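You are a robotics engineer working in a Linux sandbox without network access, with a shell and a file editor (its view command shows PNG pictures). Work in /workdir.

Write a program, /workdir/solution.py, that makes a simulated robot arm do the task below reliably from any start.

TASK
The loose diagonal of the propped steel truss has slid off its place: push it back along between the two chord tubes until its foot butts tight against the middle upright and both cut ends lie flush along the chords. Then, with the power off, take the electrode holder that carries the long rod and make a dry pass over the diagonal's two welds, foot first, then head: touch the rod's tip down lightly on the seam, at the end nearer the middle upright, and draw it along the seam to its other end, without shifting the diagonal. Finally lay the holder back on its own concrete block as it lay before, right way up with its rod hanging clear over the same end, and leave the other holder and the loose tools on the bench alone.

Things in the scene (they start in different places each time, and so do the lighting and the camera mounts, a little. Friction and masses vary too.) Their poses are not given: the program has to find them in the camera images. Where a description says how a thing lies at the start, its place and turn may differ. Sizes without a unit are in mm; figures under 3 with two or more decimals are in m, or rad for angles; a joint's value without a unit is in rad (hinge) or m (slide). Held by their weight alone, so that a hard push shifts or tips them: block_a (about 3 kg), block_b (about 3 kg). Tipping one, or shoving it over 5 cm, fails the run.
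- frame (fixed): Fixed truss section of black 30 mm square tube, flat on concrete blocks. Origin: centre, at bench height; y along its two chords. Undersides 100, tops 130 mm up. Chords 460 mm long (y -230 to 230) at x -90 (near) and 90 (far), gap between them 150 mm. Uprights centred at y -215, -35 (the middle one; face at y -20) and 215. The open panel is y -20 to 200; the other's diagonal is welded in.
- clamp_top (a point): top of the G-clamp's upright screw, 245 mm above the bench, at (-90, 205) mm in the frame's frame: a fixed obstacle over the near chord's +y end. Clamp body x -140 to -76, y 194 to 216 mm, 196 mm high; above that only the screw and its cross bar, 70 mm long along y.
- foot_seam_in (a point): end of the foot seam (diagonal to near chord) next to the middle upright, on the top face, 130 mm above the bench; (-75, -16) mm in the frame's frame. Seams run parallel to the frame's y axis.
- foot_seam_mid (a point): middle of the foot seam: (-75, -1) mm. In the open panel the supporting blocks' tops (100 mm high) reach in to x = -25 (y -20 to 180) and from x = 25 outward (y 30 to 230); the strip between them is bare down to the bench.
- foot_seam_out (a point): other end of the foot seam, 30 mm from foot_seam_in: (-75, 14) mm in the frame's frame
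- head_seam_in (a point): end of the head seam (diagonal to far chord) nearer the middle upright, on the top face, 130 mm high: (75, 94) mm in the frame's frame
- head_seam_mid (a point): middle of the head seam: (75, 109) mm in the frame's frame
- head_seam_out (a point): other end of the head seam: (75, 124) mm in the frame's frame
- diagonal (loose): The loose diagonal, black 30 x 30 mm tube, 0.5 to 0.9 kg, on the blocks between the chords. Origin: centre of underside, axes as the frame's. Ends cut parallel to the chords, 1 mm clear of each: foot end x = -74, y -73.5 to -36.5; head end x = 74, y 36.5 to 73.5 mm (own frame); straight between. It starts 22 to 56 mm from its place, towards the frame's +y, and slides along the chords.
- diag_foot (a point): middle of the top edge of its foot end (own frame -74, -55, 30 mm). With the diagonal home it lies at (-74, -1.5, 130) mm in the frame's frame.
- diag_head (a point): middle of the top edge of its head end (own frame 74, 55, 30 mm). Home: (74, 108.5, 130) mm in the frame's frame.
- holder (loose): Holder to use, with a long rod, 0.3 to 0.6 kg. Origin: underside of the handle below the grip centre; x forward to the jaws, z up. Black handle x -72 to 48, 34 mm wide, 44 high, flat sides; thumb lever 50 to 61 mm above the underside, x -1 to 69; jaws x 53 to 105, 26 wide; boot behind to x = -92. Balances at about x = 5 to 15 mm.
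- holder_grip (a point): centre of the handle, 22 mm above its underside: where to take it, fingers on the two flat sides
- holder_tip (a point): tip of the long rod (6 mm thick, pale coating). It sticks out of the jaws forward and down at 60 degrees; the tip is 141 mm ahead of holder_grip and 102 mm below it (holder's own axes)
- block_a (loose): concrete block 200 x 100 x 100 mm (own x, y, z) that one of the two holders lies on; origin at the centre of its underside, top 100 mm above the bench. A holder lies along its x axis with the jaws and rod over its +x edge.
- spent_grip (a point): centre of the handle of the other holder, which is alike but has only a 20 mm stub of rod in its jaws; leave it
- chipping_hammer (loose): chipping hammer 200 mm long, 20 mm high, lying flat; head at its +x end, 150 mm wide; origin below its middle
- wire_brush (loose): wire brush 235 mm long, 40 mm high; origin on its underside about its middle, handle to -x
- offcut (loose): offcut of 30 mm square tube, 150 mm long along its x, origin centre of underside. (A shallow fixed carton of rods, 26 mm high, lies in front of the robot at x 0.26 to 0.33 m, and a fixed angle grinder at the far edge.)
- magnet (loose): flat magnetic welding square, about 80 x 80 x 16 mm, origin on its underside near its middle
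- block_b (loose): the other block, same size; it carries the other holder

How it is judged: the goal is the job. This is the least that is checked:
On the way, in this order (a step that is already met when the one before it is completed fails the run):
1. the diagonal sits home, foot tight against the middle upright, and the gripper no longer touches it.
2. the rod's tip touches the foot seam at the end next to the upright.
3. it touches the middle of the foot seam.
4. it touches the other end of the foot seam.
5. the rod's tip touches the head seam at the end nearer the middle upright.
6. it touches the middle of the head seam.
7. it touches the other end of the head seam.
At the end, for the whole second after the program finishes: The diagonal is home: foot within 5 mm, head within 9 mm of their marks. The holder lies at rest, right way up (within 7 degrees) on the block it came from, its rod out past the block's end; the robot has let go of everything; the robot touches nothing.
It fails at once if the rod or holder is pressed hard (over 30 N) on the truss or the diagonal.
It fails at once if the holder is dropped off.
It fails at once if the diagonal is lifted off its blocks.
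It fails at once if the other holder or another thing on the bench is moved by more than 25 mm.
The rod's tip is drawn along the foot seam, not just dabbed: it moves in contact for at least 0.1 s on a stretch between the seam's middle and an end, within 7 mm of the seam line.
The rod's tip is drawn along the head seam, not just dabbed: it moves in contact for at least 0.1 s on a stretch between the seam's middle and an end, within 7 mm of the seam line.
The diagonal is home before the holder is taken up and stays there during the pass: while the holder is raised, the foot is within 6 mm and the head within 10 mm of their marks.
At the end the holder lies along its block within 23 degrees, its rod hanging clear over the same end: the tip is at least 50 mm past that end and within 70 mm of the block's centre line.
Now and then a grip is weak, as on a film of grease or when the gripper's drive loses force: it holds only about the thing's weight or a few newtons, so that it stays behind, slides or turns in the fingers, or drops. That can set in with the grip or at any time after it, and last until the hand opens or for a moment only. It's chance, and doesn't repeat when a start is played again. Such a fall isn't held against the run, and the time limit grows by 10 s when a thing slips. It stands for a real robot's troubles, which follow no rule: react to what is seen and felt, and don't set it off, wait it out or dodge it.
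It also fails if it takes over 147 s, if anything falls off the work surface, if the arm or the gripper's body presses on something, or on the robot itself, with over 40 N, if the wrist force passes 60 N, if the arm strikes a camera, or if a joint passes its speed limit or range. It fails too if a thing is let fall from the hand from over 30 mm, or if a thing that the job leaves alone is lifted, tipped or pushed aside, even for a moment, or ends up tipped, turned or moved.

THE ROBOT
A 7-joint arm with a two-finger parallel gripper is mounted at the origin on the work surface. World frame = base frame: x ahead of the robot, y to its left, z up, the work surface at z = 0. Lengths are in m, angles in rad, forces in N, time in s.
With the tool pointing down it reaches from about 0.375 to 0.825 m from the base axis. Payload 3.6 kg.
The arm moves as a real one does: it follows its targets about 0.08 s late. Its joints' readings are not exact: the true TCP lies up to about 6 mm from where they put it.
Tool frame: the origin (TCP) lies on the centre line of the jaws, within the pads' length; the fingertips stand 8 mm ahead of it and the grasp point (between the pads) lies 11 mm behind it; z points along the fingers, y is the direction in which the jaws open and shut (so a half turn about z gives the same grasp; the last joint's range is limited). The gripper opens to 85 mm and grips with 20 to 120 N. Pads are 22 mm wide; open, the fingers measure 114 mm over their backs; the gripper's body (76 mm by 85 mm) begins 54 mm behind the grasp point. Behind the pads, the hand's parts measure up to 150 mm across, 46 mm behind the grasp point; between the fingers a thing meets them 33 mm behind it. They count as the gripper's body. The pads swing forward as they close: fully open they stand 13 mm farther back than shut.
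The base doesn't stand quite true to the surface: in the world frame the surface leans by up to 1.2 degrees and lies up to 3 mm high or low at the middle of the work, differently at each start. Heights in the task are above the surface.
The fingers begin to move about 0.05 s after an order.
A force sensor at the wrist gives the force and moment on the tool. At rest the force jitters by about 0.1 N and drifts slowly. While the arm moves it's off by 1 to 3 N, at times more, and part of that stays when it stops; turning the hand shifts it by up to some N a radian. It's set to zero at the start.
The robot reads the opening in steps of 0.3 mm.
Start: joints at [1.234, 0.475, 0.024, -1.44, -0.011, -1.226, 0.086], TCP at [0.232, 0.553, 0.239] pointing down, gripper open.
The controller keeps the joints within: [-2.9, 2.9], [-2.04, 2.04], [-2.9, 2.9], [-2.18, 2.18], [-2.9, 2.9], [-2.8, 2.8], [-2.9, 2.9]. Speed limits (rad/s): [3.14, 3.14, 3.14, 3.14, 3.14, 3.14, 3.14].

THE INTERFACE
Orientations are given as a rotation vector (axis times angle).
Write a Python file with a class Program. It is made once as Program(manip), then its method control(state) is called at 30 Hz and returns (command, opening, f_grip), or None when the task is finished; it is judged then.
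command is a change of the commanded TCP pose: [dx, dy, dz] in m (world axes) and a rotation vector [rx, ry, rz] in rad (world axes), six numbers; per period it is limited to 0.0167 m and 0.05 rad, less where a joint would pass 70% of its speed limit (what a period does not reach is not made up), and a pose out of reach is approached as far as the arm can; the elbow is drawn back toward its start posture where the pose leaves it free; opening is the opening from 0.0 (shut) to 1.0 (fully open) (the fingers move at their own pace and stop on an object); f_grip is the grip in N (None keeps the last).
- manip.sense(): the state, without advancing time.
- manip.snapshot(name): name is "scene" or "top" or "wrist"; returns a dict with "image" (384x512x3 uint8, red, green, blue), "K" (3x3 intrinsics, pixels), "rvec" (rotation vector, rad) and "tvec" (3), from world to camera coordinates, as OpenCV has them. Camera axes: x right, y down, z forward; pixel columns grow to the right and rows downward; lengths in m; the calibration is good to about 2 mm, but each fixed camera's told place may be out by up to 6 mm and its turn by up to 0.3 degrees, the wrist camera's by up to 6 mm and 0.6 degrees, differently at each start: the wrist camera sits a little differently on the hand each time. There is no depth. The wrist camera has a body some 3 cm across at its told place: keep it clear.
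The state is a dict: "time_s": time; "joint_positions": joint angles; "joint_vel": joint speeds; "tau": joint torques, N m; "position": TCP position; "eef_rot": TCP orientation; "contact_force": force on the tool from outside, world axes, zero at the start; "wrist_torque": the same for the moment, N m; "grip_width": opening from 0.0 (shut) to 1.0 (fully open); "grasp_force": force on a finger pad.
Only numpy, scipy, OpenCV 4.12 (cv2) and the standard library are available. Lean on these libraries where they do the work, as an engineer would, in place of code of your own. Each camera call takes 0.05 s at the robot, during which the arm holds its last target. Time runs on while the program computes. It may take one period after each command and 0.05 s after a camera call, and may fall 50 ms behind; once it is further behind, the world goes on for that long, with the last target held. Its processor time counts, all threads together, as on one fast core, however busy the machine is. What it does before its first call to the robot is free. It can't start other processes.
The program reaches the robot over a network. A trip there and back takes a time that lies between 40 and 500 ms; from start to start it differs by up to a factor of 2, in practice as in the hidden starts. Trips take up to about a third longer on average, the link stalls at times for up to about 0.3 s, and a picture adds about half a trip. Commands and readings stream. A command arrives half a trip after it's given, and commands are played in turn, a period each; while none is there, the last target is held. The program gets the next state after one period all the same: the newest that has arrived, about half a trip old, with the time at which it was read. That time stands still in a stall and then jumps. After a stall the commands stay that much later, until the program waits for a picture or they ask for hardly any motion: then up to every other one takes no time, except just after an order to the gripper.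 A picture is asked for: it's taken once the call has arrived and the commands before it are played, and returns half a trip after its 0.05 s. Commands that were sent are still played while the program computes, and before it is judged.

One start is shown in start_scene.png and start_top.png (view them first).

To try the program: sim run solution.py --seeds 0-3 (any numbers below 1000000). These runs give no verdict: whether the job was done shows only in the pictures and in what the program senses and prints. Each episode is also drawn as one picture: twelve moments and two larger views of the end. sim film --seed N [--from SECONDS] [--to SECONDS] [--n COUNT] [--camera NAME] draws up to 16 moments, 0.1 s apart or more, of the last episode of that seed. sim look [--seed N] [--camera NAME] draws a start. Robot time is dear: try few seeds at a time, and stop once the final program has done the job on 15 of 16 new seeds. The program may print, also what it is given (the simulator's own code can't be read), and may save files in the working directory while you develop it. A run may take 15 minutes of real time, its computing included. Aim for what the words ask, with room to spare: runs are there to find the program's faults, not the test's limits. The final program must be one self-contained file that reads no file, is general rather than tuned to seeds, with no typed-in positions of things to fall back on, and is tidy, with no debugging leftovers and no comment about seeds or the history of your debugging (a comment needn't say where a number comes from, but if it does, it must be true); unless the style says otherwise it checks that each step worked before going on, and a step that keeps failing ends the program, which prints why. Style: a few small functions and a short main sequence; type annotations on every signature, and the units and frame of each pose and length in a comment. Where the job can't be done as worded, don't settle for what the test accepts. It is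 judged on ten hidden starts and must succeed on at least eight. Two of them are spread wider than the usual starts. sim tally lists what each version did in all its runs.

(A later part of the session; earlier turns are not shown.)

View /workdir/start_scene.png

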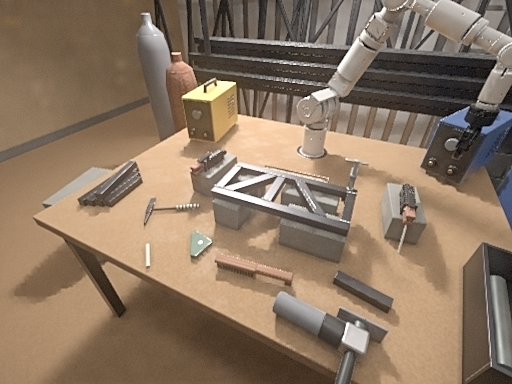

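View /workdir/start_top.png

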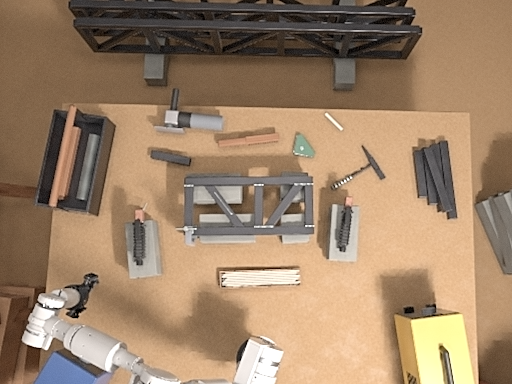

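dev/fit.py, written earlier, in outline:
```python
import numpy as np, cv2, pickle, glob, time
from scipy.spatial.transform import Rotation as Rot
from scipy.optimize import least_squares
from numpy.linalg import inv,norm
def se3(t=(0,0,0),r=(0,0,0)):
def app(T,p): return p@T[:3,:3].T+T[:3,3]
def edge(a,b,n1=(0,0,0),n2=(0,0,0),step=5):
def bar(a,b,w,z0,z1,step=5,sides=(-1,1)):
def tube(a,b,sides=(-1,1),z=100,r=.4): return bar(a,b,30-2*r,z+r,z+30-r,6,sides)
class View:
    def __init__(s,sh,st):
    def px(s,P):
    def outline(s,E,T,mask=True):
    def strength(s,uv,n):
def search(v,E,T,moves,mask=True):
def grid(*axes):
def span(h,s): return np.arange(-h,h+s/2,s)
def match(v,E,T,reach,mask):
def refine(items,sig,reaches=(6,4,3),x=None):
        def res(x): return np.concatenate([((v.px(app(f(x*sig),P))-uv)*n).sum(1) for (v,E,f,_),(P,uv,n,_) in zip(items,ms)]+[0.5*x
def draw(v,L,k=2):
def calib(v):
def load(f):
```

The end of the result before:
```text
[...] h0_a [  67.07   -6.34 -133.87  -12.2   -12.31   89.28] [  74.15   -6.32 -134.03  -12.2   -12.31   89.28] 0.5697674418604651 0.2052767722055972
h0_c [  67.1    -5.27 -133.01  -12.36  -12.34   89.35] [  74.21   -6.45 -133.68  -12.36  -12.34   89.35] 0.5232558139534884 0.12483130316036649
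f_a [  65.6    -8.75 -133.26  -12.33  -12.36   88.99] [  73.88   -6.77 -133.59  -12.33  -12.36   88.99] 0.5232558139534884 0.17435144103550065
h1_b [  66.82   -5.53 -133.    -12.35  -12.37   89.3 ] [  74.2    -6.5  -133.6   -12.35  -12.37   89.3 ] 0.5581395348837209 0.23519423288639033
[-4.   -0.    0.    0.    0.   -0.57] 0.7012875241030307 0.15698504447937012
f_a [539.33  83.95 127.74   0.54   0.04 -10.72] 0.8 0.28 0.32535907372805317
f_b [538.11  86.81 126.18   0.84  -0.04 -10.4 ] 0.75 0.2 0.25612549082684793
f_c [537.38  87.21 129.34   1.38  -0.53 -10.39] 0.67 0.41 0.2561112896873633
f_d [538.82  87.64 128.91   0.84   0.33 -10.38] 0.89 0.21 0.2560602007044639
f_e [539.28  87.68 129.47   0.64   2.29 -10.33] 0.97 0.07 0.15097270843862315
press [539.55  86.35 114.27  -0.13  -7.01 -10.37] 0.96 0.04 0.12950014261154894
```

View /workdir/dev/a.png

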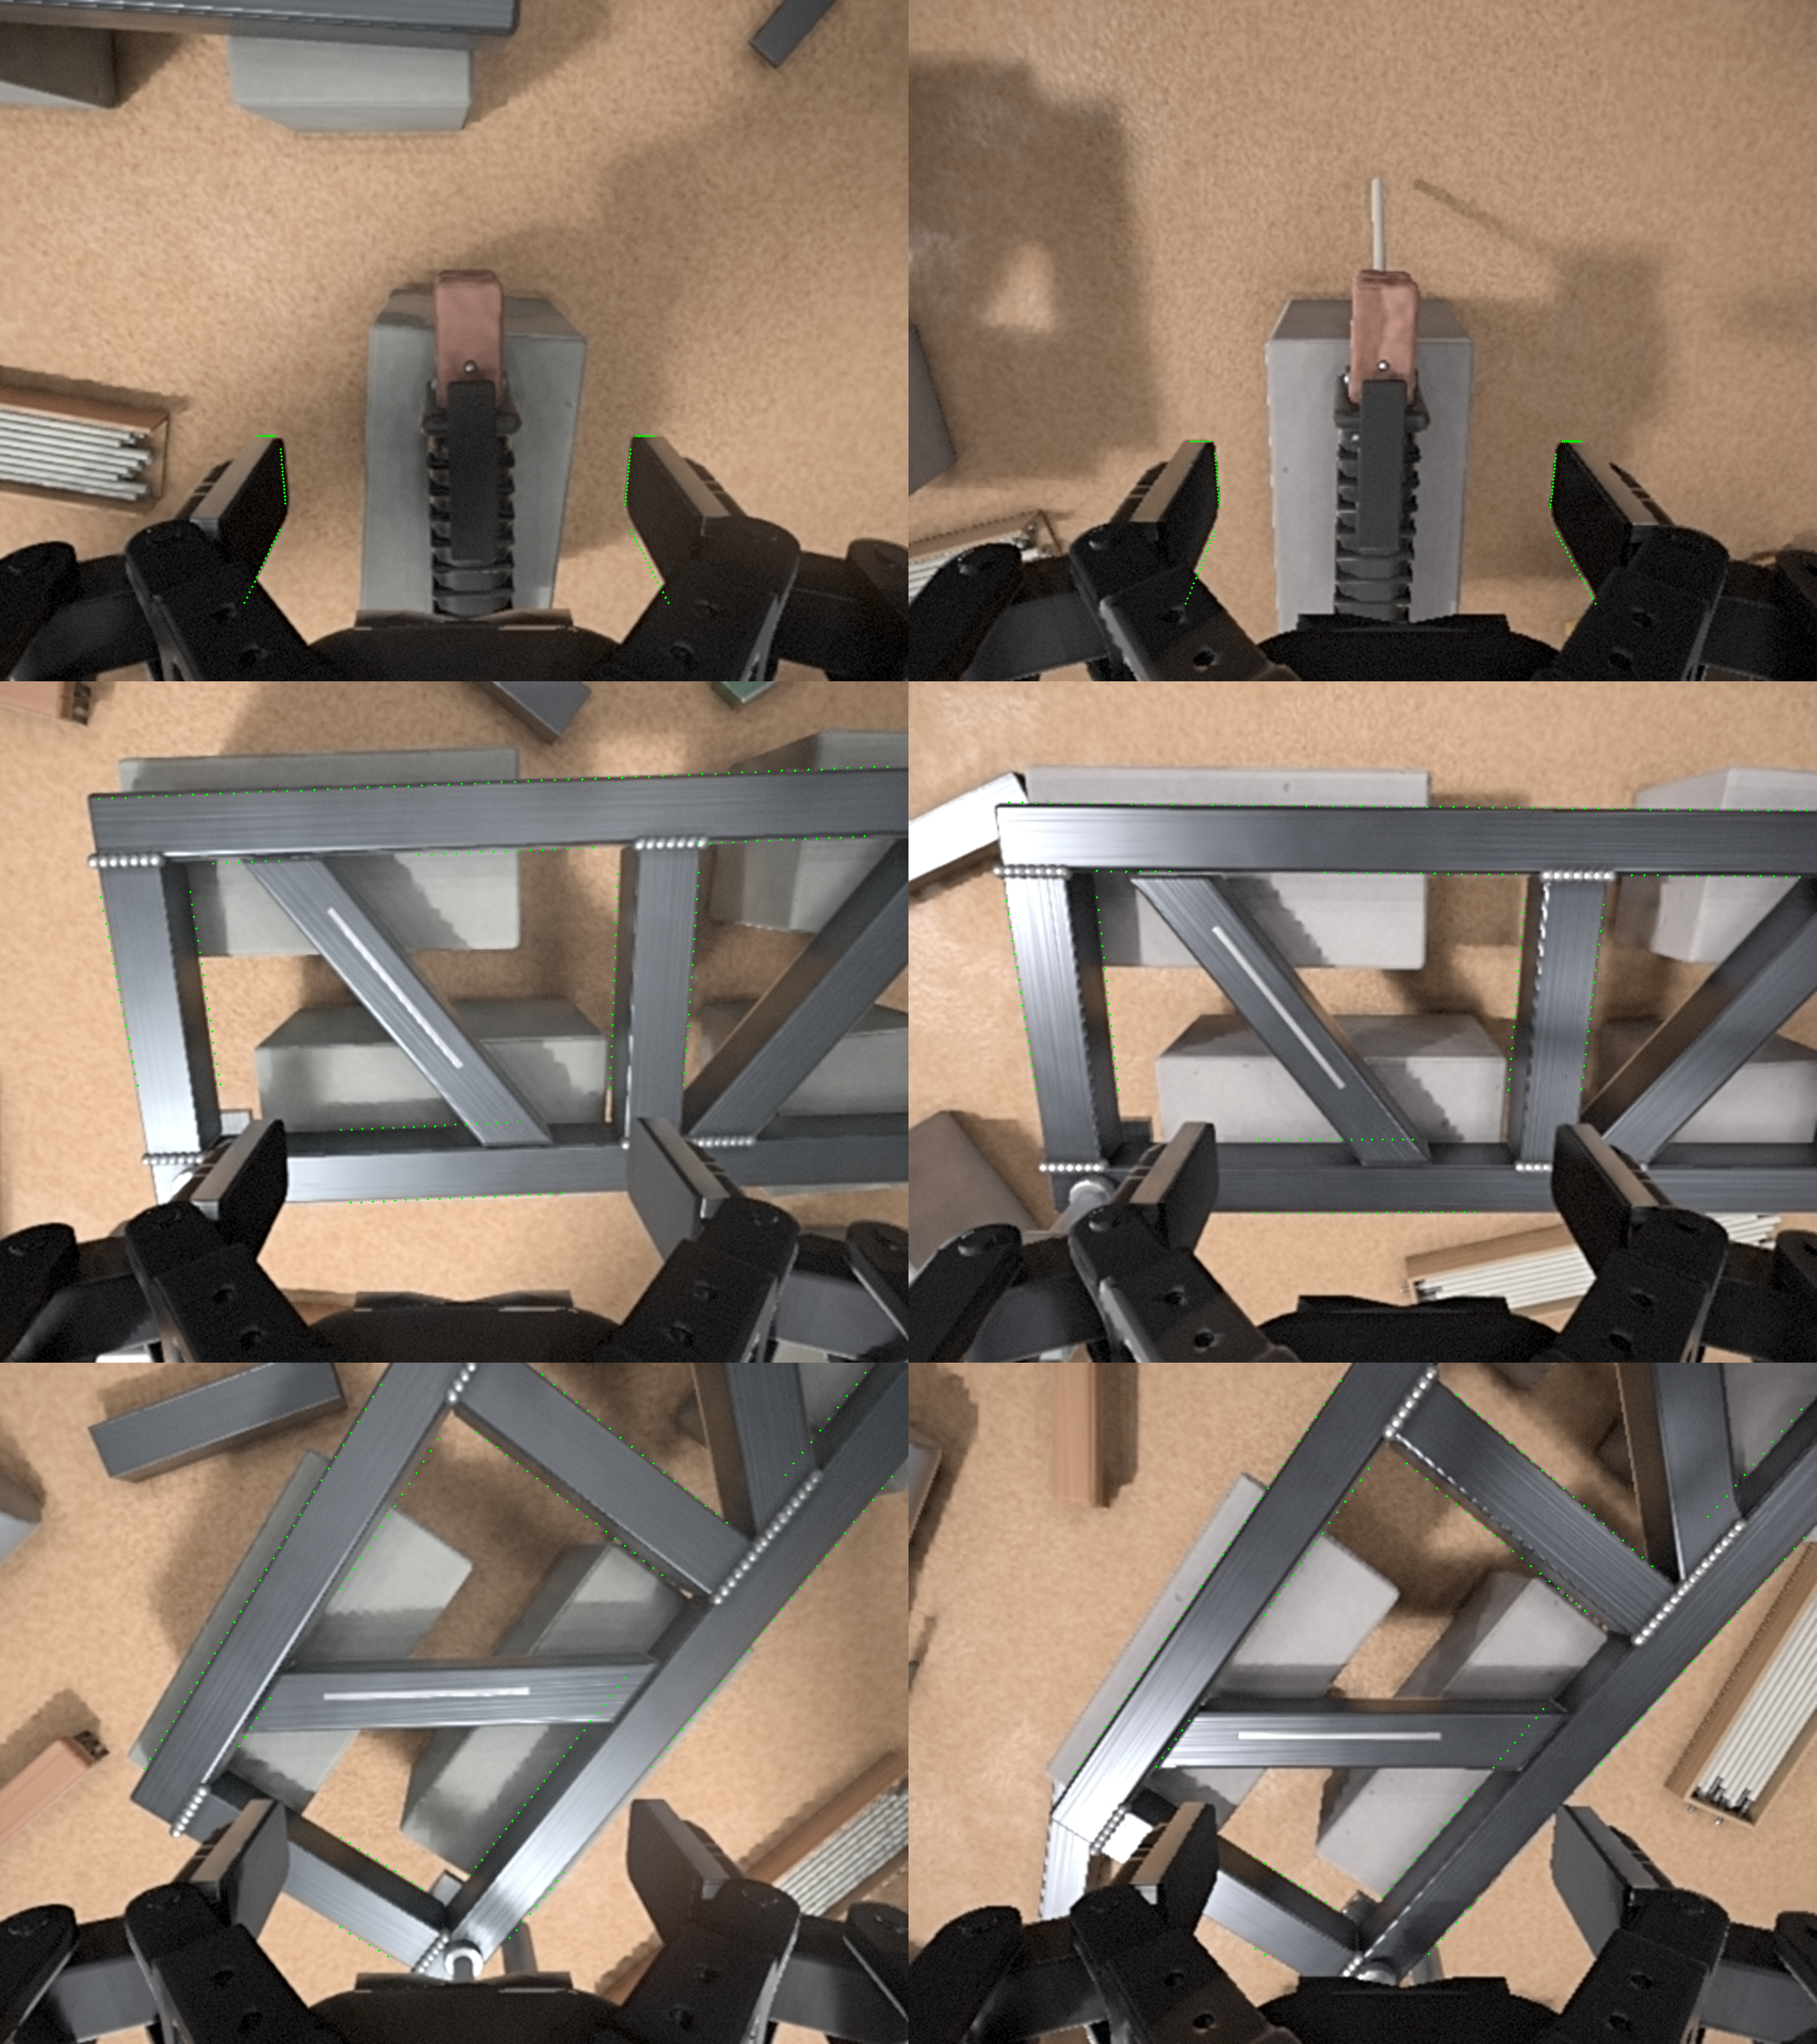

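```bash
cd /workdir; cat > dev/fit2.py <<'E'
import sys;sys.path.insert(0,'dev')
from fit import *
import fit
def prism(a,b,prof,step,sides=(-1,1)):
    a,b=np.array([*a,0.]),np.array([*b,0.]);Z=np.array([0,0,1.]);n=np.cross(Z,b-a)/norm(b-a)
    out=[]
    for s in sides:
        pts=[s*w*n+z*Z for w,z in prof]
        ns=[-Z]+[s*(z1-z0)*n-(w1-w0)*Z for (w0,z0),(w1,z1) in zip(prof,prof[1:])]+[Z]
        out+=[edge(a+p,b+p,n1,n2,step) for p,n1,n2 in zip(pts,ns,ns[1:])]
    return np.vstack(out)
def truss(r,h=15):
    q=r*.293
    prof=[(h-r,100),(h-q,100+q),(h,100+r),(h,130-r),(h-q,130-q),(h-r,130)]
    tube=lambda a,b,s=(-1,1):prism(a,b,prof,6,s)
    return np.vstack([tube((-90,-225),(-90,185),[1]),tube((90,-225),(90,225),[-1]),tube((-90,-190),(-90,-130),[-1]),tube((-90,85),(-90,180),[-1]),
  tube((90,-130),(90,-58),[1]),tube((90,-10),(90,85),[1])]+[tube((-50,y),(55,y)) for y in(-215,-35,215)])
def px(s,P):
    m=P[...,:2]/P[...,2:];m=m*(1+View.df+View.k1*(m**2).sum(-1,keepdims=True))
    return m*s.K[0,0]+s.K[:2,2]
View.px=px;View.k1=View.df=0
def load2(f):
    V,info=load(f);told=V['start'].told
    for v in V.values(): v.hand=v.hand@v.told@inv(told);v.told=told
    return V,info
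if __name__=='__main__':
 for f in sorted(glob.glob('dev/q_*')):
  V,(fr,b)=load2(f);View.k1=View.df=0
  C,q,med=calib(V['h0_c']);F=se3([fr[0],fr[1],0],[0,0,fr[2]]);v=V['f_a']
  m,sc=search(v,TRUSS,inv(v.hand@C)@F,grid(span(.02,.002),span(.02,.002),0,0,0,span(.04,.01)));F=F@m@se3([0,0,.13]);D=se3([0,0,-.13])
  print('C',par(C),'touch',V['press'].hand[2,3]-.008)
  for r,dist in((0.5,0),(2,0),(3,0),(4,0),(0.5,1),(2,1),(3,1),(4,1)):
    E=truss(r)
    def mk(v):
        def f(x):
            View.k1,View.df=x[12],x[13]
            return inv(v.hand@C@se3(x[6:9],x[9:12]))@F@se3(x[:3],x[3:6])@D
        return f
    for t in V: V[t].gap=65 if t<'f_d' else 0
    x,q,med=refine([(V[t],E,mk(V[t]),True) for t in('f_a','f_b','f_c','f_d','f_e')],[.01]*3+[.02]*3+[.004]*3+[.01]*3+[.05*dist+1e-9,.01*dist+1e-9],(8,6,4,3,3))
    print(r,par(F@se3(x[:3],x[3:6])),par(C@se3(x[6:9],x[9:12])),'k1 %.3f df %.4f q %.2f med %.3f'%(x[12],x[13],q,med))
E
python3 dev/fit2.py
```

```text
C [  71.95   -1.42 -131.96  -12.3   -12.33   89.34] touch 0.1286616196195458
0.5 [629.51 -46.59 126.36   0.29   0.35  11.9 ] [  70.96   -1.67 -133.34  -12.28  -12.09   89.19] k1 0.000 df 0.0000 q 0.56 med 0.776
2 [629.63 -46.11 126.83   0.21   0.81  11.71] [  71.1    -2.25 -132.46  -12.38  -12.11   89.3 ] k1 0.000 df 0.0000 q 0.82 med 0.326
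3 [629.82 -46.12 127.04   0.13   0.96  11.71] [  71.06   -2.31 -132.36  -12.39  -12.08   89.29] k1 0.000 df 0.0000 q 0.85 med 0.255
4 [629.97 -46.16 127.63   0.1    0.95  11.75] [  71.17   -2.39 -132.66  -12.42  -12.08   89.24] k1 0.000 df 0.0000 q 0.86 med 0.288
0.5 [627.43 -44.8  114.57  -0.14  -0.43  11.66] [  67.1    -6.27 -133.73  -11.98  -10.95   89.51] k1 -0.001 df 0.0432 q 0.68 med 0.479
2 [629.2  -45.82 122.46   0.04   0.42  11.73] [  69.92   -3.59 -133.19  -12.23  -11.65   89.34] k1 -0.003 df 0.0183 q 0.82 med 0.290
3 [629.71 -46.06 125.43   0.1    0.8   11.75] [  70.72   -2.7  -132.77  -12.33  -11.93   89.27] k1 -0.001 df 0.0070 q 0.86 med 0.231
4 [630.02 -46.15 127.82   0.1    1.01  11.75] [  71.21   -2.39 -132.64  -12.43  -12.09   89.24] k1 -0.000 df -0.0008 q 0.86 med 0.301
C [  74.21   -6.38 -133.74  -12.31  -12.33   89.33] touch 0.12950229747894768
0.5 [537.51  88.26 127.14   0.58   0.33  -9.89] [  72.45   -7.   -134.79  -12.21  -12.3    88.81] k1 0.000 df 0.0000 q 0.74 med 0.463
2 [537.78  88.24 128.1    0.75   0.18  -9.87] [  72.8    -6.94 -134.14  -12.19  -12.35   88.8 ] k1 0.000 df 0.0000 q 0.87 med 0.466
3 [537.85  88.23 128.24   0.78   0.07  -9.88] [  72.78   -6.97 -133.81  -12.17  -12.34   88.8 ] k1 0.000 df 0.0000 q 0.94 med 0.256
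4 [537.92  88.07 128.33   0.82   0.21  -9.84] [  72.73   -6.76 -133.87  -12.14  -12.36   88.74] k1 0.000 df 0.0000 q 0.94 med 0.251
0.5 [537.02  88.66 118.41   0.39  -0.36  -9.83] [  71.17   -8.09 -135.63  -11.87  -11.69   88.82] k1 -0.004 df 0.0354 q 0.75 med 0.267
2 [537.47  88.46 122.66   0.68  -0.25  -9.82] [  71.99   -7.46 -134.98  -11.95  -12.01   88.77] k1 -0.001 df 0.0206 q 0.91 med 0.267
3 [537.66  88.22 125.06   0.81  -0.05  -9.82] [  72.37   -7.06 -134.44  -12.03  -12.18   88.75] k1 0.002 df 0.0112 q 0.95 med 0.250
4 [537.84  88.01 127.     0.87   0.16  -9.82] [  72.57   -6.6  -134.16  -12.06  -12.31   88.73] k1 0.003 df 0.0041 q 0.95 med 0.250
```

```bash
cd /workdir; cat > dev/fit3.py <<'E'
import sys;sys.path.insert(0,'dev')
from fit2 import *
Cs=[se3(np.array([71.1,-2.35,-134])*MM,np.array([-12.40,-12.08,89.27])/57.3),se3(np.array([72.75,-6.85,-135.3])*MM,np.array([-12.15,-12.35,88.77])/57.3)]
if __name__=='__main__':
 ims=[]
 for f,C in zip(sorted(glob.glob('dev/q_*')),Cs):
  V,(fr,b)=load2(f);v=V['h0_c' if len(ims)==0 else 'h1_c']
  # backproject image onto the planes y=+-42.5 and x=11, 10 px/mm
  im=(255*(v.rgb[...,::-1]/255.)**.6).astype(np.uint8);row=[]
  a,bb=np.meshgrid(np.arange(-20,20,.1),np.arange(5,-45,-.1))
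  for P in (np.dstack([a,a*0-42.5,bb]),np.dstack([a,a*0+42.5,bb]),np.dstack([a*0+11,a-45,bb]),np.dstack([a*0+11,a+45,bb])):
    o=cv2.remap(im,v.px(app(inv(C),P*MM)).astype(np.float32),None,cv2.INTER_CUBIC)
    o[::50,::4]=(0,255,0);o[::4,::50]=(0,255,0);row.append(o)
  ims.append(np.hstack(row))
 cv2.imwrite('dev/a.png',np.vstack(ims))
E
python3 dev/fit3.py
```

View /workdir/dev/a.png

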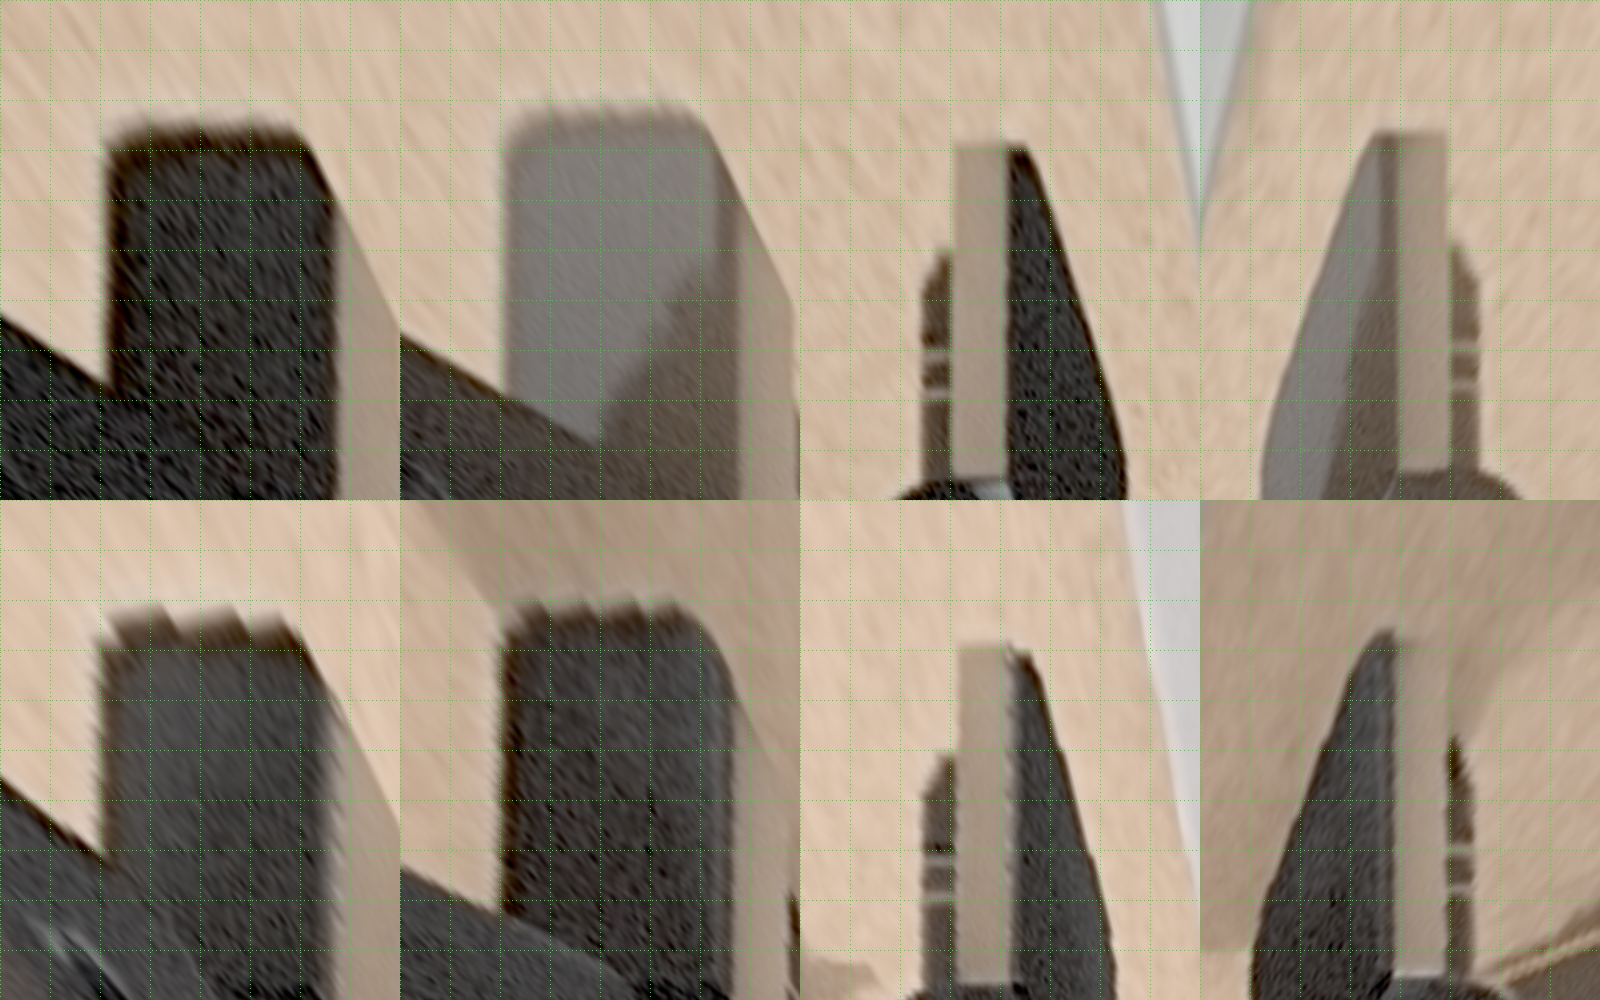

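```bash
cd /workdir; cat > dev/fit4.py <<'E'
import sys;sys.path.insert(0,'dev')
from fit3 import *
def holder(p,rod):
    zj,wj,xj,wl,z0,z1,x0,x1,wh,zh=p
    E=[e for s in(-1,1) for e in(edge((72,s*wj,zj),(101,s*wj,zj),step=2),edge((x0+2,s*wl,z0),(x1-2,s*wl,z1),step=2))]
    E+=[edge((xj,-9,zj),(xj,9,zj),step=1),edge((x1,-7,z1),(x1,7,z1),step=1),edge((x0,-7,z0),(x0,7,z0),step=1)]
    return np.vstack(E)
p0=np.array([38,13,105,9,61,58,-1,69,17,38.])
ims=[];items=[];S=[]
for n,(f,C) in enumerate(zip(sorted(glob.glob('dev/q_*')),Cs)):
    V,(fr,b)=load2(f)
    for k in(0,1):
        B=se3([b[k][0],b[k][1],.1],[0,0,b[k][2]]);v=V[f'h{k}_c']
        m,sc=search(v,holder(p0,0),inv(v.hand@C)@B,grid(span(.03,.002),span(.024,.002),0,0,0,span(.15,.025)));B=B@m
        vs=[V[f'h{k}_{t}'] for t in 'abcs']
        x,q,med=refine([(v,holder(p0,0),(lambda x,v=v:inv(v.hand@C)@B@se3(x[:3],x[3:])),True) for v in vs],[.01]*3+[.01,.01,.05],(8,6,4,3))
        B=B@se3(x[:3],x[3:]);print(par(m),par(B),q,med);S.append((B,vs,C))
p=p0.copy()
for it in range(4):
    ms=[]
    for B,vs,C in S:
        for v in vs:
            E=holder(p,0);P,uv,n,_=match(v,E,inv(v.hand@C)@B,4 if it<2 else 3,True)
            idx=[np.argmin(norm(E[:,0]-q,axis=1)) for q in P];ms.append((idx,uv,n))
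    N=len(holder(p,0))
    def res(x):
        dE=0
        for j in range(8):
            d=p.copy();d[j]+=1e-6;dE=dE+(holder(d,0)[:,0]-holder(p,0)[:,0])*1e6*x[j] if False else dE+J[j]*x[j]
        P=E[:,0]+dE;r=[];c=0
        for i,(B,vs,C) in enumerate(S):
            for v in vs:
                idx,uv,n=ms[c];c+=1
                r.append(((v.px(app(inv(v.hand@C)@B@se3(x[8+6*i:11+6*i]*MM,x[11+6*i:14+6*i]/200),P[idx]))-uv)*n).sum(1))
        return np.concatenate(r+[x*.05,[(p[5]+x[5]-p0[5])*0,(p[7]+x[7]-69)*10,(max(p[4]+x[4],p[5]+x[5])-61)*10]]+[Rot.from_matrix((B@se3([0,0,0],x[11+6*i:14+6*i]/200))[:3,:3]).inv().apply([0,0,1])[:2]*100 for i,(B,_,_) in enumerate(S)])
    p+=1e-4;E=holder(p,0);J=[(holder(p+1e-7*np.eye(10)[j],0)[:,0]-E[:,0])*1e7 for j in range(8)]
    x=least_squares(res,np.zeros(32),loss='cauchy',f_scale=.7).x
    p[:8]+=x[:8];S=[(B@se3(x[8+6*i:11+6*i]*MM,x[11+6*i:14+6*i]/200),vs,C) for i,(B,vs,C) in enumerate(S)]
    print(p,np.median(abs(res(x))))
rod=edge((141-40,0,-80+69.3),(141,0,-80),step=5); rod=np.vstack([rod,edge((141,-4,-80),(141,4,-80),step=1)])
rows=[]
for B,vs,C in S:
    print(par(B));r=[]
    for v in vs:
        T=inv(v.hand@C)@B;im=draw(v,[(holder(p,0),T,False),(rod,T,False)],4);c=(v.px(app(T,np.array([[.075,0,.02]])))[0]*4).astype(int)
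        r.append(cv2.getRectSubPix(im,(500,760),tuple(c.astype(float))))
    rows.append(np.hstack(r))
cv2.imwrite('dev/a.png',np.vstack([rows[0],rows[3]]))
E
python3 dev/fit4.py
```

View /workdir/dev/a.png

```text
[30.   -6.    0.    0.    0.    1.43] [345.94 402.02  98.64  -1.    -0.22   4.76] 0.6821561338289963 0.4341712318367535
[ 6.   16.    0.    0.    0.    1.43] [ 355.22 -305.37  103.69    4.88   -2.76   15.47] 0.2865612648221344 0.4450118806917814
[18.   12.    0.    0.    0.   -1.43] [417.72 501.94 101.18   0.6    0.07  16.72] 0.6647940074906367 0.5019971818732719
[30.   -4.    0.    0.    0.    1.43] [ 364.66 -391.36   95.73   -0.31   -0.23   -9.68] 0.4261992619926199 0.8032001298705883
[ 36.65  13.01 105.7    9.3   61.    52.62   0.11  69.    17.    38.  ] 0.7700536740341744
[ 36.52  13.01 105.69   9.28  61.    51.54   0.17  69.    17.    38.  ] 0.5522224880143958
[ 36.12  13.07 106.03   9.24  61.    51.69   0.28  69.    17.    38.  ] 0.43769243568714855
[ 36.17  13.08 106.17   9.23  61.    51.86   0.24  69.    17.    38.  ] 0.41071845282787456
[344.96 403.29  99.95   0.08  -0.07   4.28]
[ 354.62 -306.25  104.16    4.12   -3.46   15.51]
[416.32 502.06 103.7    0.83   0.56  16.43]
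[ 362.27 -394.32   98.16   -2.76    2.38   -8.45]
```

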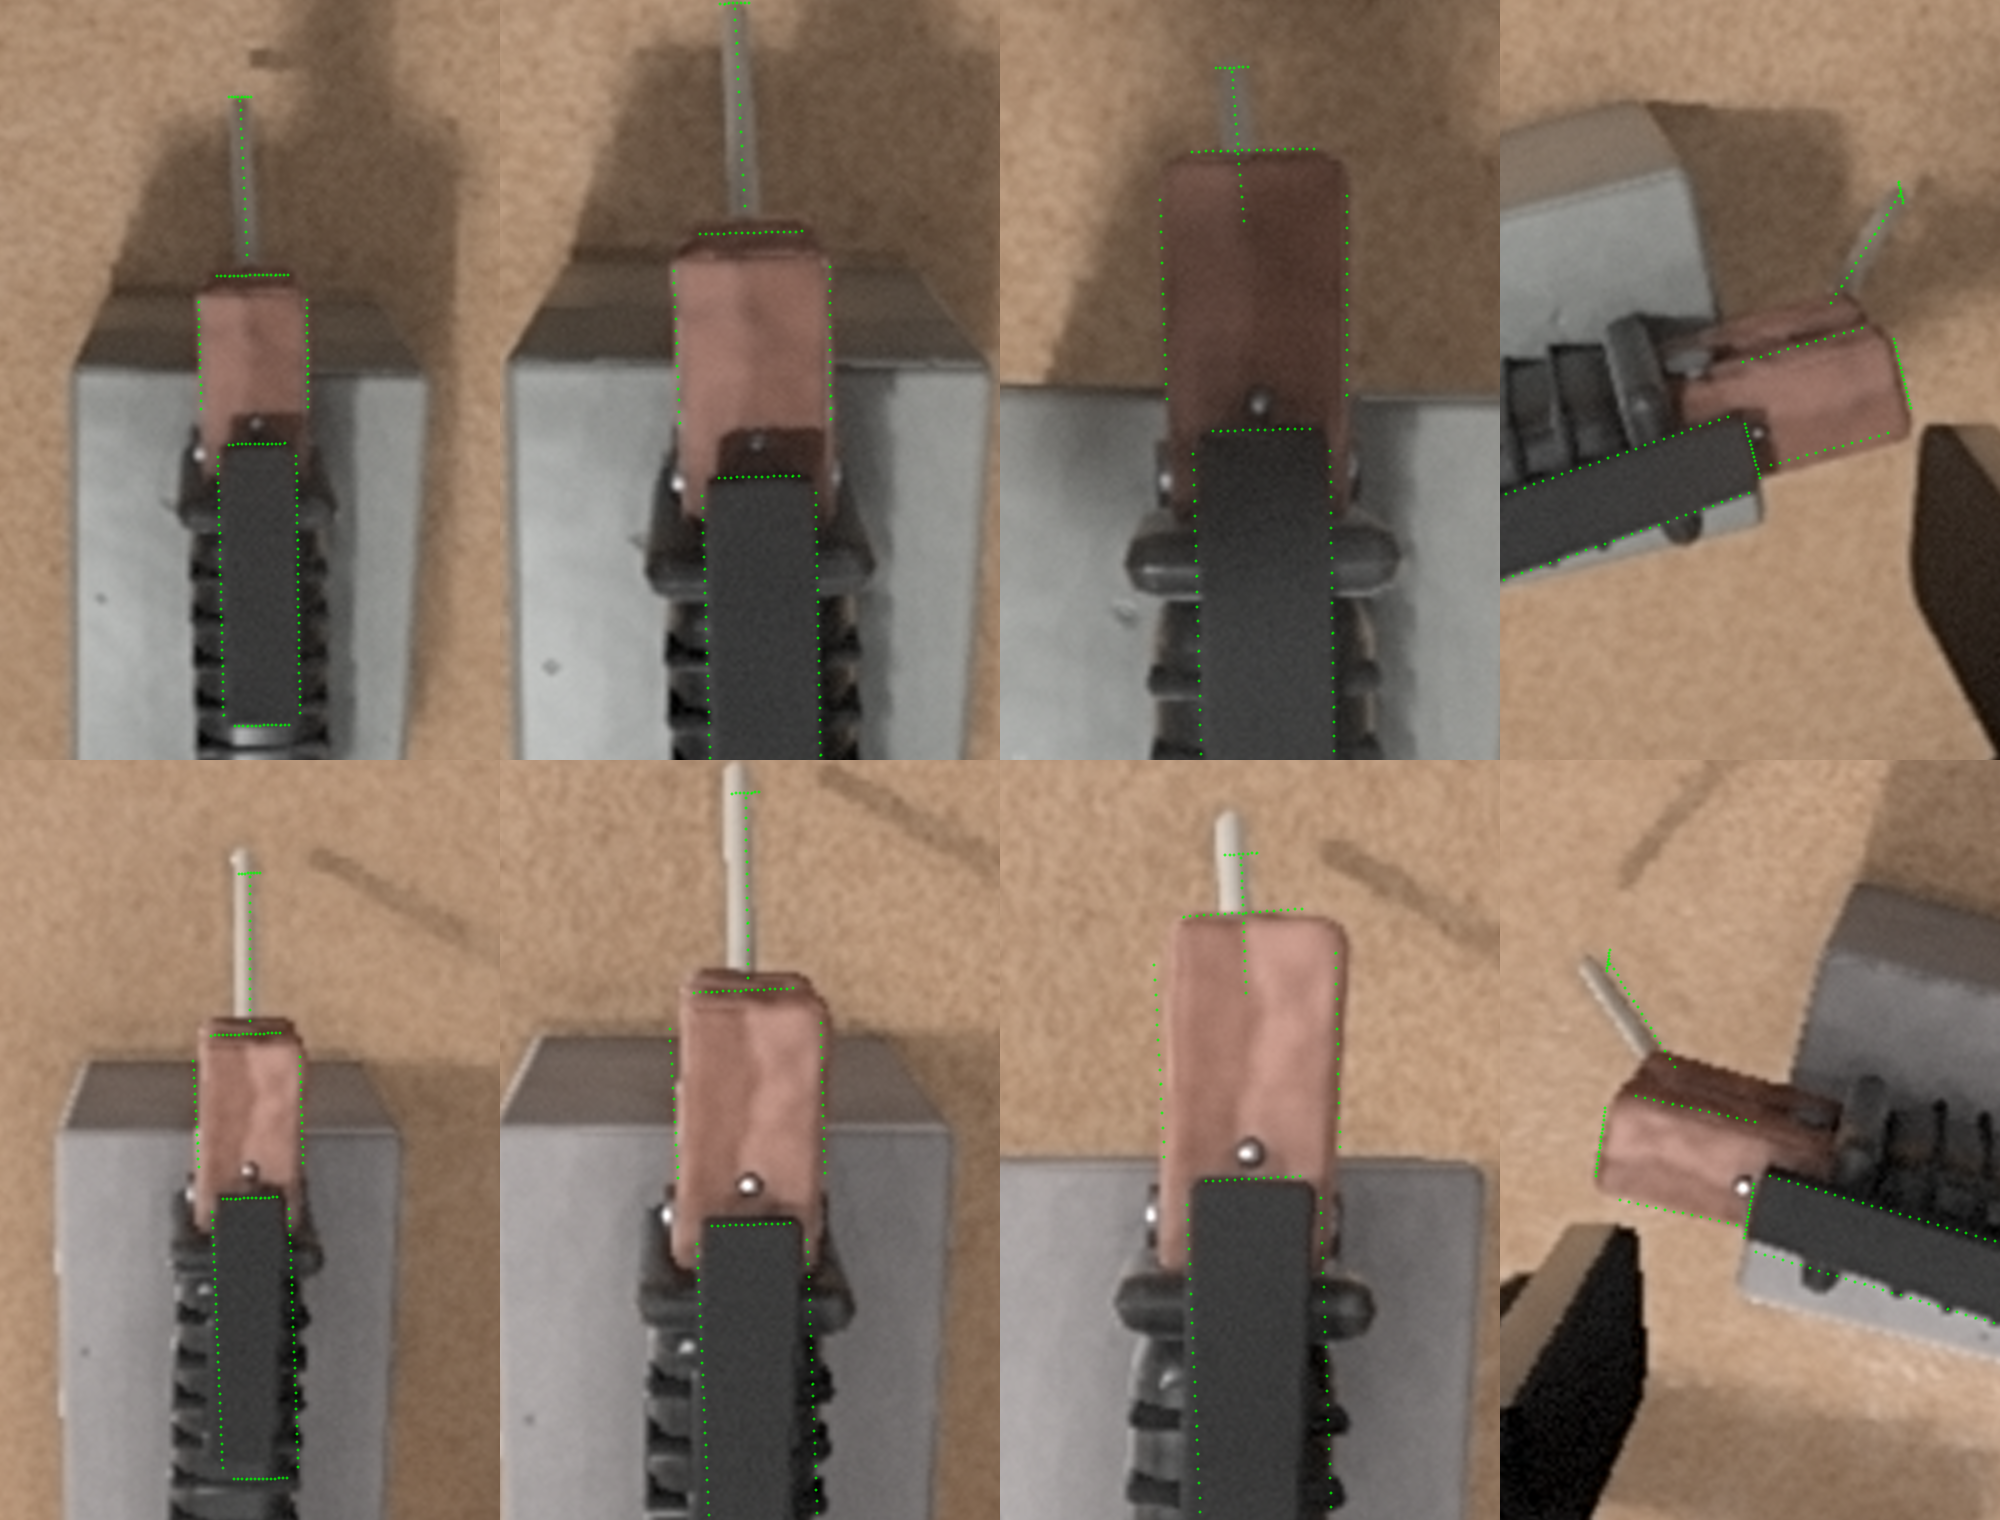

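```bash
cd /workdir; python3 -c "import matplotlib; print(matplotlib.__version__)"; cat > dev/t.py <<'E'
import pickle,glob,numpy as np
from scipy.spatial.transform import Rotation as Rot
np.set_printoptions(precision=2,suppress=True,linewidth=200)
shots,log,info=pickle.load(open(sorted(glob.glob('dev/q_*'))[1],'rb'))
for i in list(range(0,24,2))+list(range(330,640,5)):
    st,c=log[i];print(i,'%.2f'%st['time_s'],c[:3,3]*1e3,(st['position']-c[:3,3])*1e3,st['contact_force'],'%.3f'%np.abs(st['joint_vel']).max(),'%.2f'%st['grip_width'])
print([ (t,round(st['time_s'],2)) for t,c,sh,st in shots])
E
python3 dev/t.py
```

```text
0 0.00 [230.69 552.93 236.25] [ 0.    0.   -0.81] [0. 0. 0.] 0.002 1.00
2 2.56 [230.69 552.93 242.52] [-0.01 -0.02 -7.09] [ 0.08 -0.2  -0.04] 0.005 1.00
4 2.62 [230.69 552.93 254.23] [  0.    -0.03 -18.8 ] [-0.22 -0.13  0.13] 0.003 1.00
6 2.69 [230.69 552.93 269.78] [  0.01  -0.03 -34.37] [0.04 0.11 0.01] 0.003 1.00
8 2.76 [230.69 552.93 287.08] [  0.    -0.02 -51.66] [ 0.06 -0.09 -0.1 ] 0.004 1.00
10 2.83 [230.69 552.93 303.79] [ -0.02  -0.02 -68.39] [-0.04  0.02 -0.12] 0.002 1.00
12 2.90 [230.69 552.93 317.66] [ -0.01  -0.02 -82.24] [-0.15 -0.22 -0.22] 0.003 1.00
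14 2.94 [230.69 552.93 326.81] [ -0.01  -0.01 -91.39] [-0.14 -0.14 -0.36] 0.002 1.00
16 2.96 [230.69 552.93 330.  ] [ -0.01  -0.03 -94.59] [-0.11  0.02 -0.11] 0.001 1.00
18 3.02 [231.66 552.82 329.9 ] [ -0.96   0.07 -94.48] [ 0.07 -0.2  -0.36] 0.004 1.00
20 3.09 [234.56 552.5  329.6 ] [ -4.11  -0.44 -93.68] [ 0.09 -0.   -0.47] 0.062 1.00
22 3.21 [239.35 551.97 329.1 ] [ -8.15  -0.16 -82.46] [-0.27 -0.95 -1.52] 0.375 1.00
330 16.92 [469.12 374.2  330.  ] [-31.88 110.49   4.71] [-0.51 -0.78  0.99] 0.160 1.00
335 17.12 [481.01 335.49 330.  ] [-36.7  126.09   4.24] [-1.27  0.55 -0.98] 0.235 1.00
340 17.19 [493.35 295.35 330.  ] [-46.35 156.82   4.57] [-1.51 -1.55  0.23] 0.152 1.00
345 17.45 [505.57 255.57 330.  ] [-48.65 161.82   3.96] [-0.91  0.71 -1.48] 0.273 1.00
350 17.62 [517.13 217.93 330.  ] [-48.57 163.38   4.07] [-0.31 -0.89  1.56] 0.264 1.00
355 17.78 [527.52 184.13 330.  ] [-46.82 158.4    4.04] [-1.68 -0.38 -1.1 ] 0.296 1.00
360 17.84 [536.26 155.69 330.  ] [-51.22 172.87   4.02] [-0.57  0.36  0.87] 0.309 1.00
365 18.12 [542.96 133.87 330.  ] [-36.99 126.42   4.06] [-0.64 -0.16  0.23] 0.335 1.00
370 18.29 [547.33 119.67 330.  ] [-29.71 102.57   4.09] [-0.51  0.09  0.31] 0.333 1.00
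375 18.46 [549.16 113.72 330.  ] [-21.05  74.09   4.09] [-0.4   0.15  0.26] 0.312 1.00
380 18.61 [549.21 113.54 330.  ] [-13.1   47.45   4.22] [-1.3  -1.16 -0.27] 0.280 1.00
385 18.77 [549.21 113.54 330.  ] [-6.55 22.44  4.37] [-0.04  0.84  0.02] 0.242 1.00
390 19.81 [550.19 119.11 316.82] [ 1.67 -4.47 16.35] [-1.22 -0.34 -0.37] 0.012 1.00
395 20.03 [552.94 134.73 279.81] [ -1.66 -20.89  53.81] [-1.11 -0.52  0.17] 0.007 1.00
400 20.20 [554.42 143.09 260.  ] [ -3.31 -29.39  73.79] [-1.09 -0.4  -0.16] 0.004 1.00
405 20.33 [554.42 143.09 260.  ] [ -3.65 -29.43  73.47] [-0.95 -1.11  0.66] 0.050 1.00
410 20.52 [554.42 143.09 260.  ] [ -2.21 -22.85  50.78] [-2.23 -0.42 -0.85] 0.478 1.00
415 21.40 [554.49 143.5  260.  ] [1.61 0.07 3.93] [-1.05 -0.56 -0.22] 0.002 1.00
420 21.65 [554.7  144.71 260.  ] [ 1.48 -1.42  3.85] [-1.35 -0.66 -0.04] 0.003 1.00
425 21.81 [555.04 146.61 260.  ] [ 1.15 -3.35  3.84] [-1.21 -0.26 -0.2 ] 0.002 1.00
430 21.94 [555.47 149.04 260.  ] [ 0.7  -5.71  3.76] [-1.09 -0.81  0.07] 0.066 1.00
435 22.09 [555.95 151.79 260.  ] [ 0.27 -8.37  3.69] [-0.63 -1.25  0.39] 0.252 1.00
440 22.32 [556.46 154.65 260.  ] [ -0.73 -10.75   2.18] [-1.19 -0.7  -0.14] 0.441 1.00
445 22.49 [556.93 157.36 260.  ] [ -1.03 -11.42   1.96] [-1.46 -0.28 -0.14] 0.653 1.00
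450 22.66 [557.35 159.69 260.  ] [ -0.99 -11.21   1.95] [-1.35 -0.91 -0.14] 0.752 1.00
455 22.82 [557.66 161.47 260.  ] [ -0.84 -10.3    1.92] [-0.93 -0.55  0.41] 0.790 1.00
460 22.97 [557.85 162.52 260.  ] [-0.57 -8.79  1.91] [-2.26 -0.64 -0.77] 0.785 1.00
465 23.14 [557.89 162.78 260.  ] [-0.13 -6.38  1.88] [-1.85 -0.63  0.77] 0.640 1.00
470 23.31 [557.89 162.78 260.  ] [ 0.29 -4.18  1.88] [-1.42 -0.14  0.24] 0.568 1.00
475 23.48 [557.87 162.69 260.  ] [ 0.61 -2.33  1.88] [-1.63  0.23  0.13] 0.393 1.00
480 24.48 [557.29 159.37 260.  ] [3.02 3.91 4.37] [-1.76  0.01  0.46] 0.010 1.00
485 24.65 [555.92 151.58 260.  ] [ 3.96 11.53  4.05] [-1.64 -0.31 -0.01] 0.002 1.00
490 24.79 [553.87 139.97 260.  ] [ 5.88 23.04  3.95] [-1.62 -0.21  0.09] 0.002 1.00
495 24.98 [551.32 125.53 260.  ] [ 7.79 36.5   3.8 ] [-1.7   0.46 -0.06] 0.148 0.82
500 25.06 [548.49 109.45 260.  ] [10.32 50.76  3.8 ] [-2.08  0.23 -0.28] 0.260 0.69
505 25.32 [545.6  93.1 260. ] [11.42 56.47  3.79] [-2.49 -0.18 -1.08] 0.568 0.21
510 25.52 [542.91  77.84 260.  ] [13.03 61.83  3.83] [-1.8  -0.11 -0.02] 0.607 0.00
515 25.66 [540.64  64.97 260.  ] [12.91 64.39  3.87] [-1.45 -0.31  0.89] 0.829 0.00
520 25.72 [538.98  55.55 260.  ] [13.63 68.38  3.92] [-1.81 -0.91  1.27] 0.866 0.00
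525 26.02 [538.07  50.39 260.  ] [ 9.41 44.16  4.01] [-1.77 -0.47  0.23] 0.915 0.00
530 26.17 [537.92  49.53 260.  ] [ 7.12 31.06  4.07] [-1.3  -0.77 -1.22] 0.816 0.00
535 26.32 [537.92  49.53 260.  ] [ 4.97 18.86  4.08] [-1.75 -0.61 -0.23] 0.713 0.00
540 27.46 [537.92  49.53 257.16] [ 1.53 -0.09  6.9 ] [-1.3  -0.66 -0.15] 0.007 0.00
545 27.59 [537.92  49.53 228.59] [ 1.51  0.07 35.47] [-1.36 -0.71 -0.02] 0.002 0.00
550 27.87 [537.92  49.53 186.41] [ 1.47  0.16 77.64] [-1.05 -0.49  0.05] 0.003 0.00
555 28.04 [537.92  49.53 157.84] [  1.83   0.25 106.21] [-1.22 -1.08 -0.13] 0.050 0.00
560 28.12 [537.92  49.53 155.  ] [  3.06   0.32 106.34] [-1.43 -0.95  1.84] 0.254 0.00
565 28.24 [537.92  49.53 155.  ] [ 2.81  0.45 85.91] [ 0.26 -0.6  -0.05] 0.432 0.00
570 29.31 [537.92  49.53 154.6 ] [1.76 0.23 4.31] [-0.9  -0.48  0.02] 0.004 0.00
575 29.52 [537.92  49.53 153.93] [1.76 0.22 4.92] [-1.28 -0.66  0.04] 0.004 0.00
580 29.62 [537.92  49.53 153.27] [1.74 0.22 5.57] [-1.18 -0.79  0.03] 0.003 0.00
585 29.84 [537.92  49.53 152.6 ] [1.74 0.21 6.2 ] [-1.41 -0.4  -0.1 ] 0.006 0.00
590 30.02 [537.92  49.53 151.93] [1.76 0.19 6.31] [-1.62 -0.77  0.14] 0.008 0.00
595 30.20 [537.92  49.53 151.27] [1.75 0.22 6.23] [-1.12 -0.56 -0.02] 0.005 0.00
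600 30.30 [537.92  49.53 150.6 ] [1.74 0.21 6.49] [-0.9  -0.27 -0.09] 0.009 0.00
605 30.51 [537.92  49.53 149.93] [1.74 0.21 6.33] [-1.41 -0.57 -0.09] 0.010 0.00
610 30.63 [537.92  49.53 149.27] [1.74 0.22 6.62] [-1.66 -0.53 -0.1 ] 0.005 0.00
615 30.63 [537.92  49.53 148.6 ] [1.74 0.22 7.28] [-1.66 -0.53 -0.1 ] 0.005 0.00
620 30.98 [537.92  49.53 147.93] [1.75 0.21 6.67] [-1.27 -0.5  -0.06] 0.009 0.00
625 31.18 [537.92  49.53 147.27] [1.78 0.2  6.99] [-1.25 -0.84 -0.13] 0.005 0.00
630 31.36 [537.92  49.53 146.6 ] [1.77 0.19 7.02] [-1.08 -0.85 -0.02] 0.010 0.00
635 31.52 [537.92  49.53 145.93] [1.74 0.21 7.  ] [-0.96 -0.35  0.01] 0.008 0.00
[('start', 0.48), ('start', 1.3), ('start', 2.03), ('h0_a', 6.11), ('h0_s', 9.84), ('h0_b', 13.56), ('h0_c', 15.19), ('f_a', 19.73), ('f_b', 21.27), ('f_c', 24.34), ('f_d', 27.46), ('f_e', 29.23), ('press', 37.59), ('h1_a', 42.99), ('h1_s', 46.84), ('h1_b', 50.64), ('h1_c', 52.23)]
Traceback (most recent call last):
  File "<string>", line 1, in <module>
    import matplotlib; print(matplotlib.__version__)
    ^^^^^^^^^^^^^^^^^
ModuleNotFoundError: No module named 'matplotlib'
```

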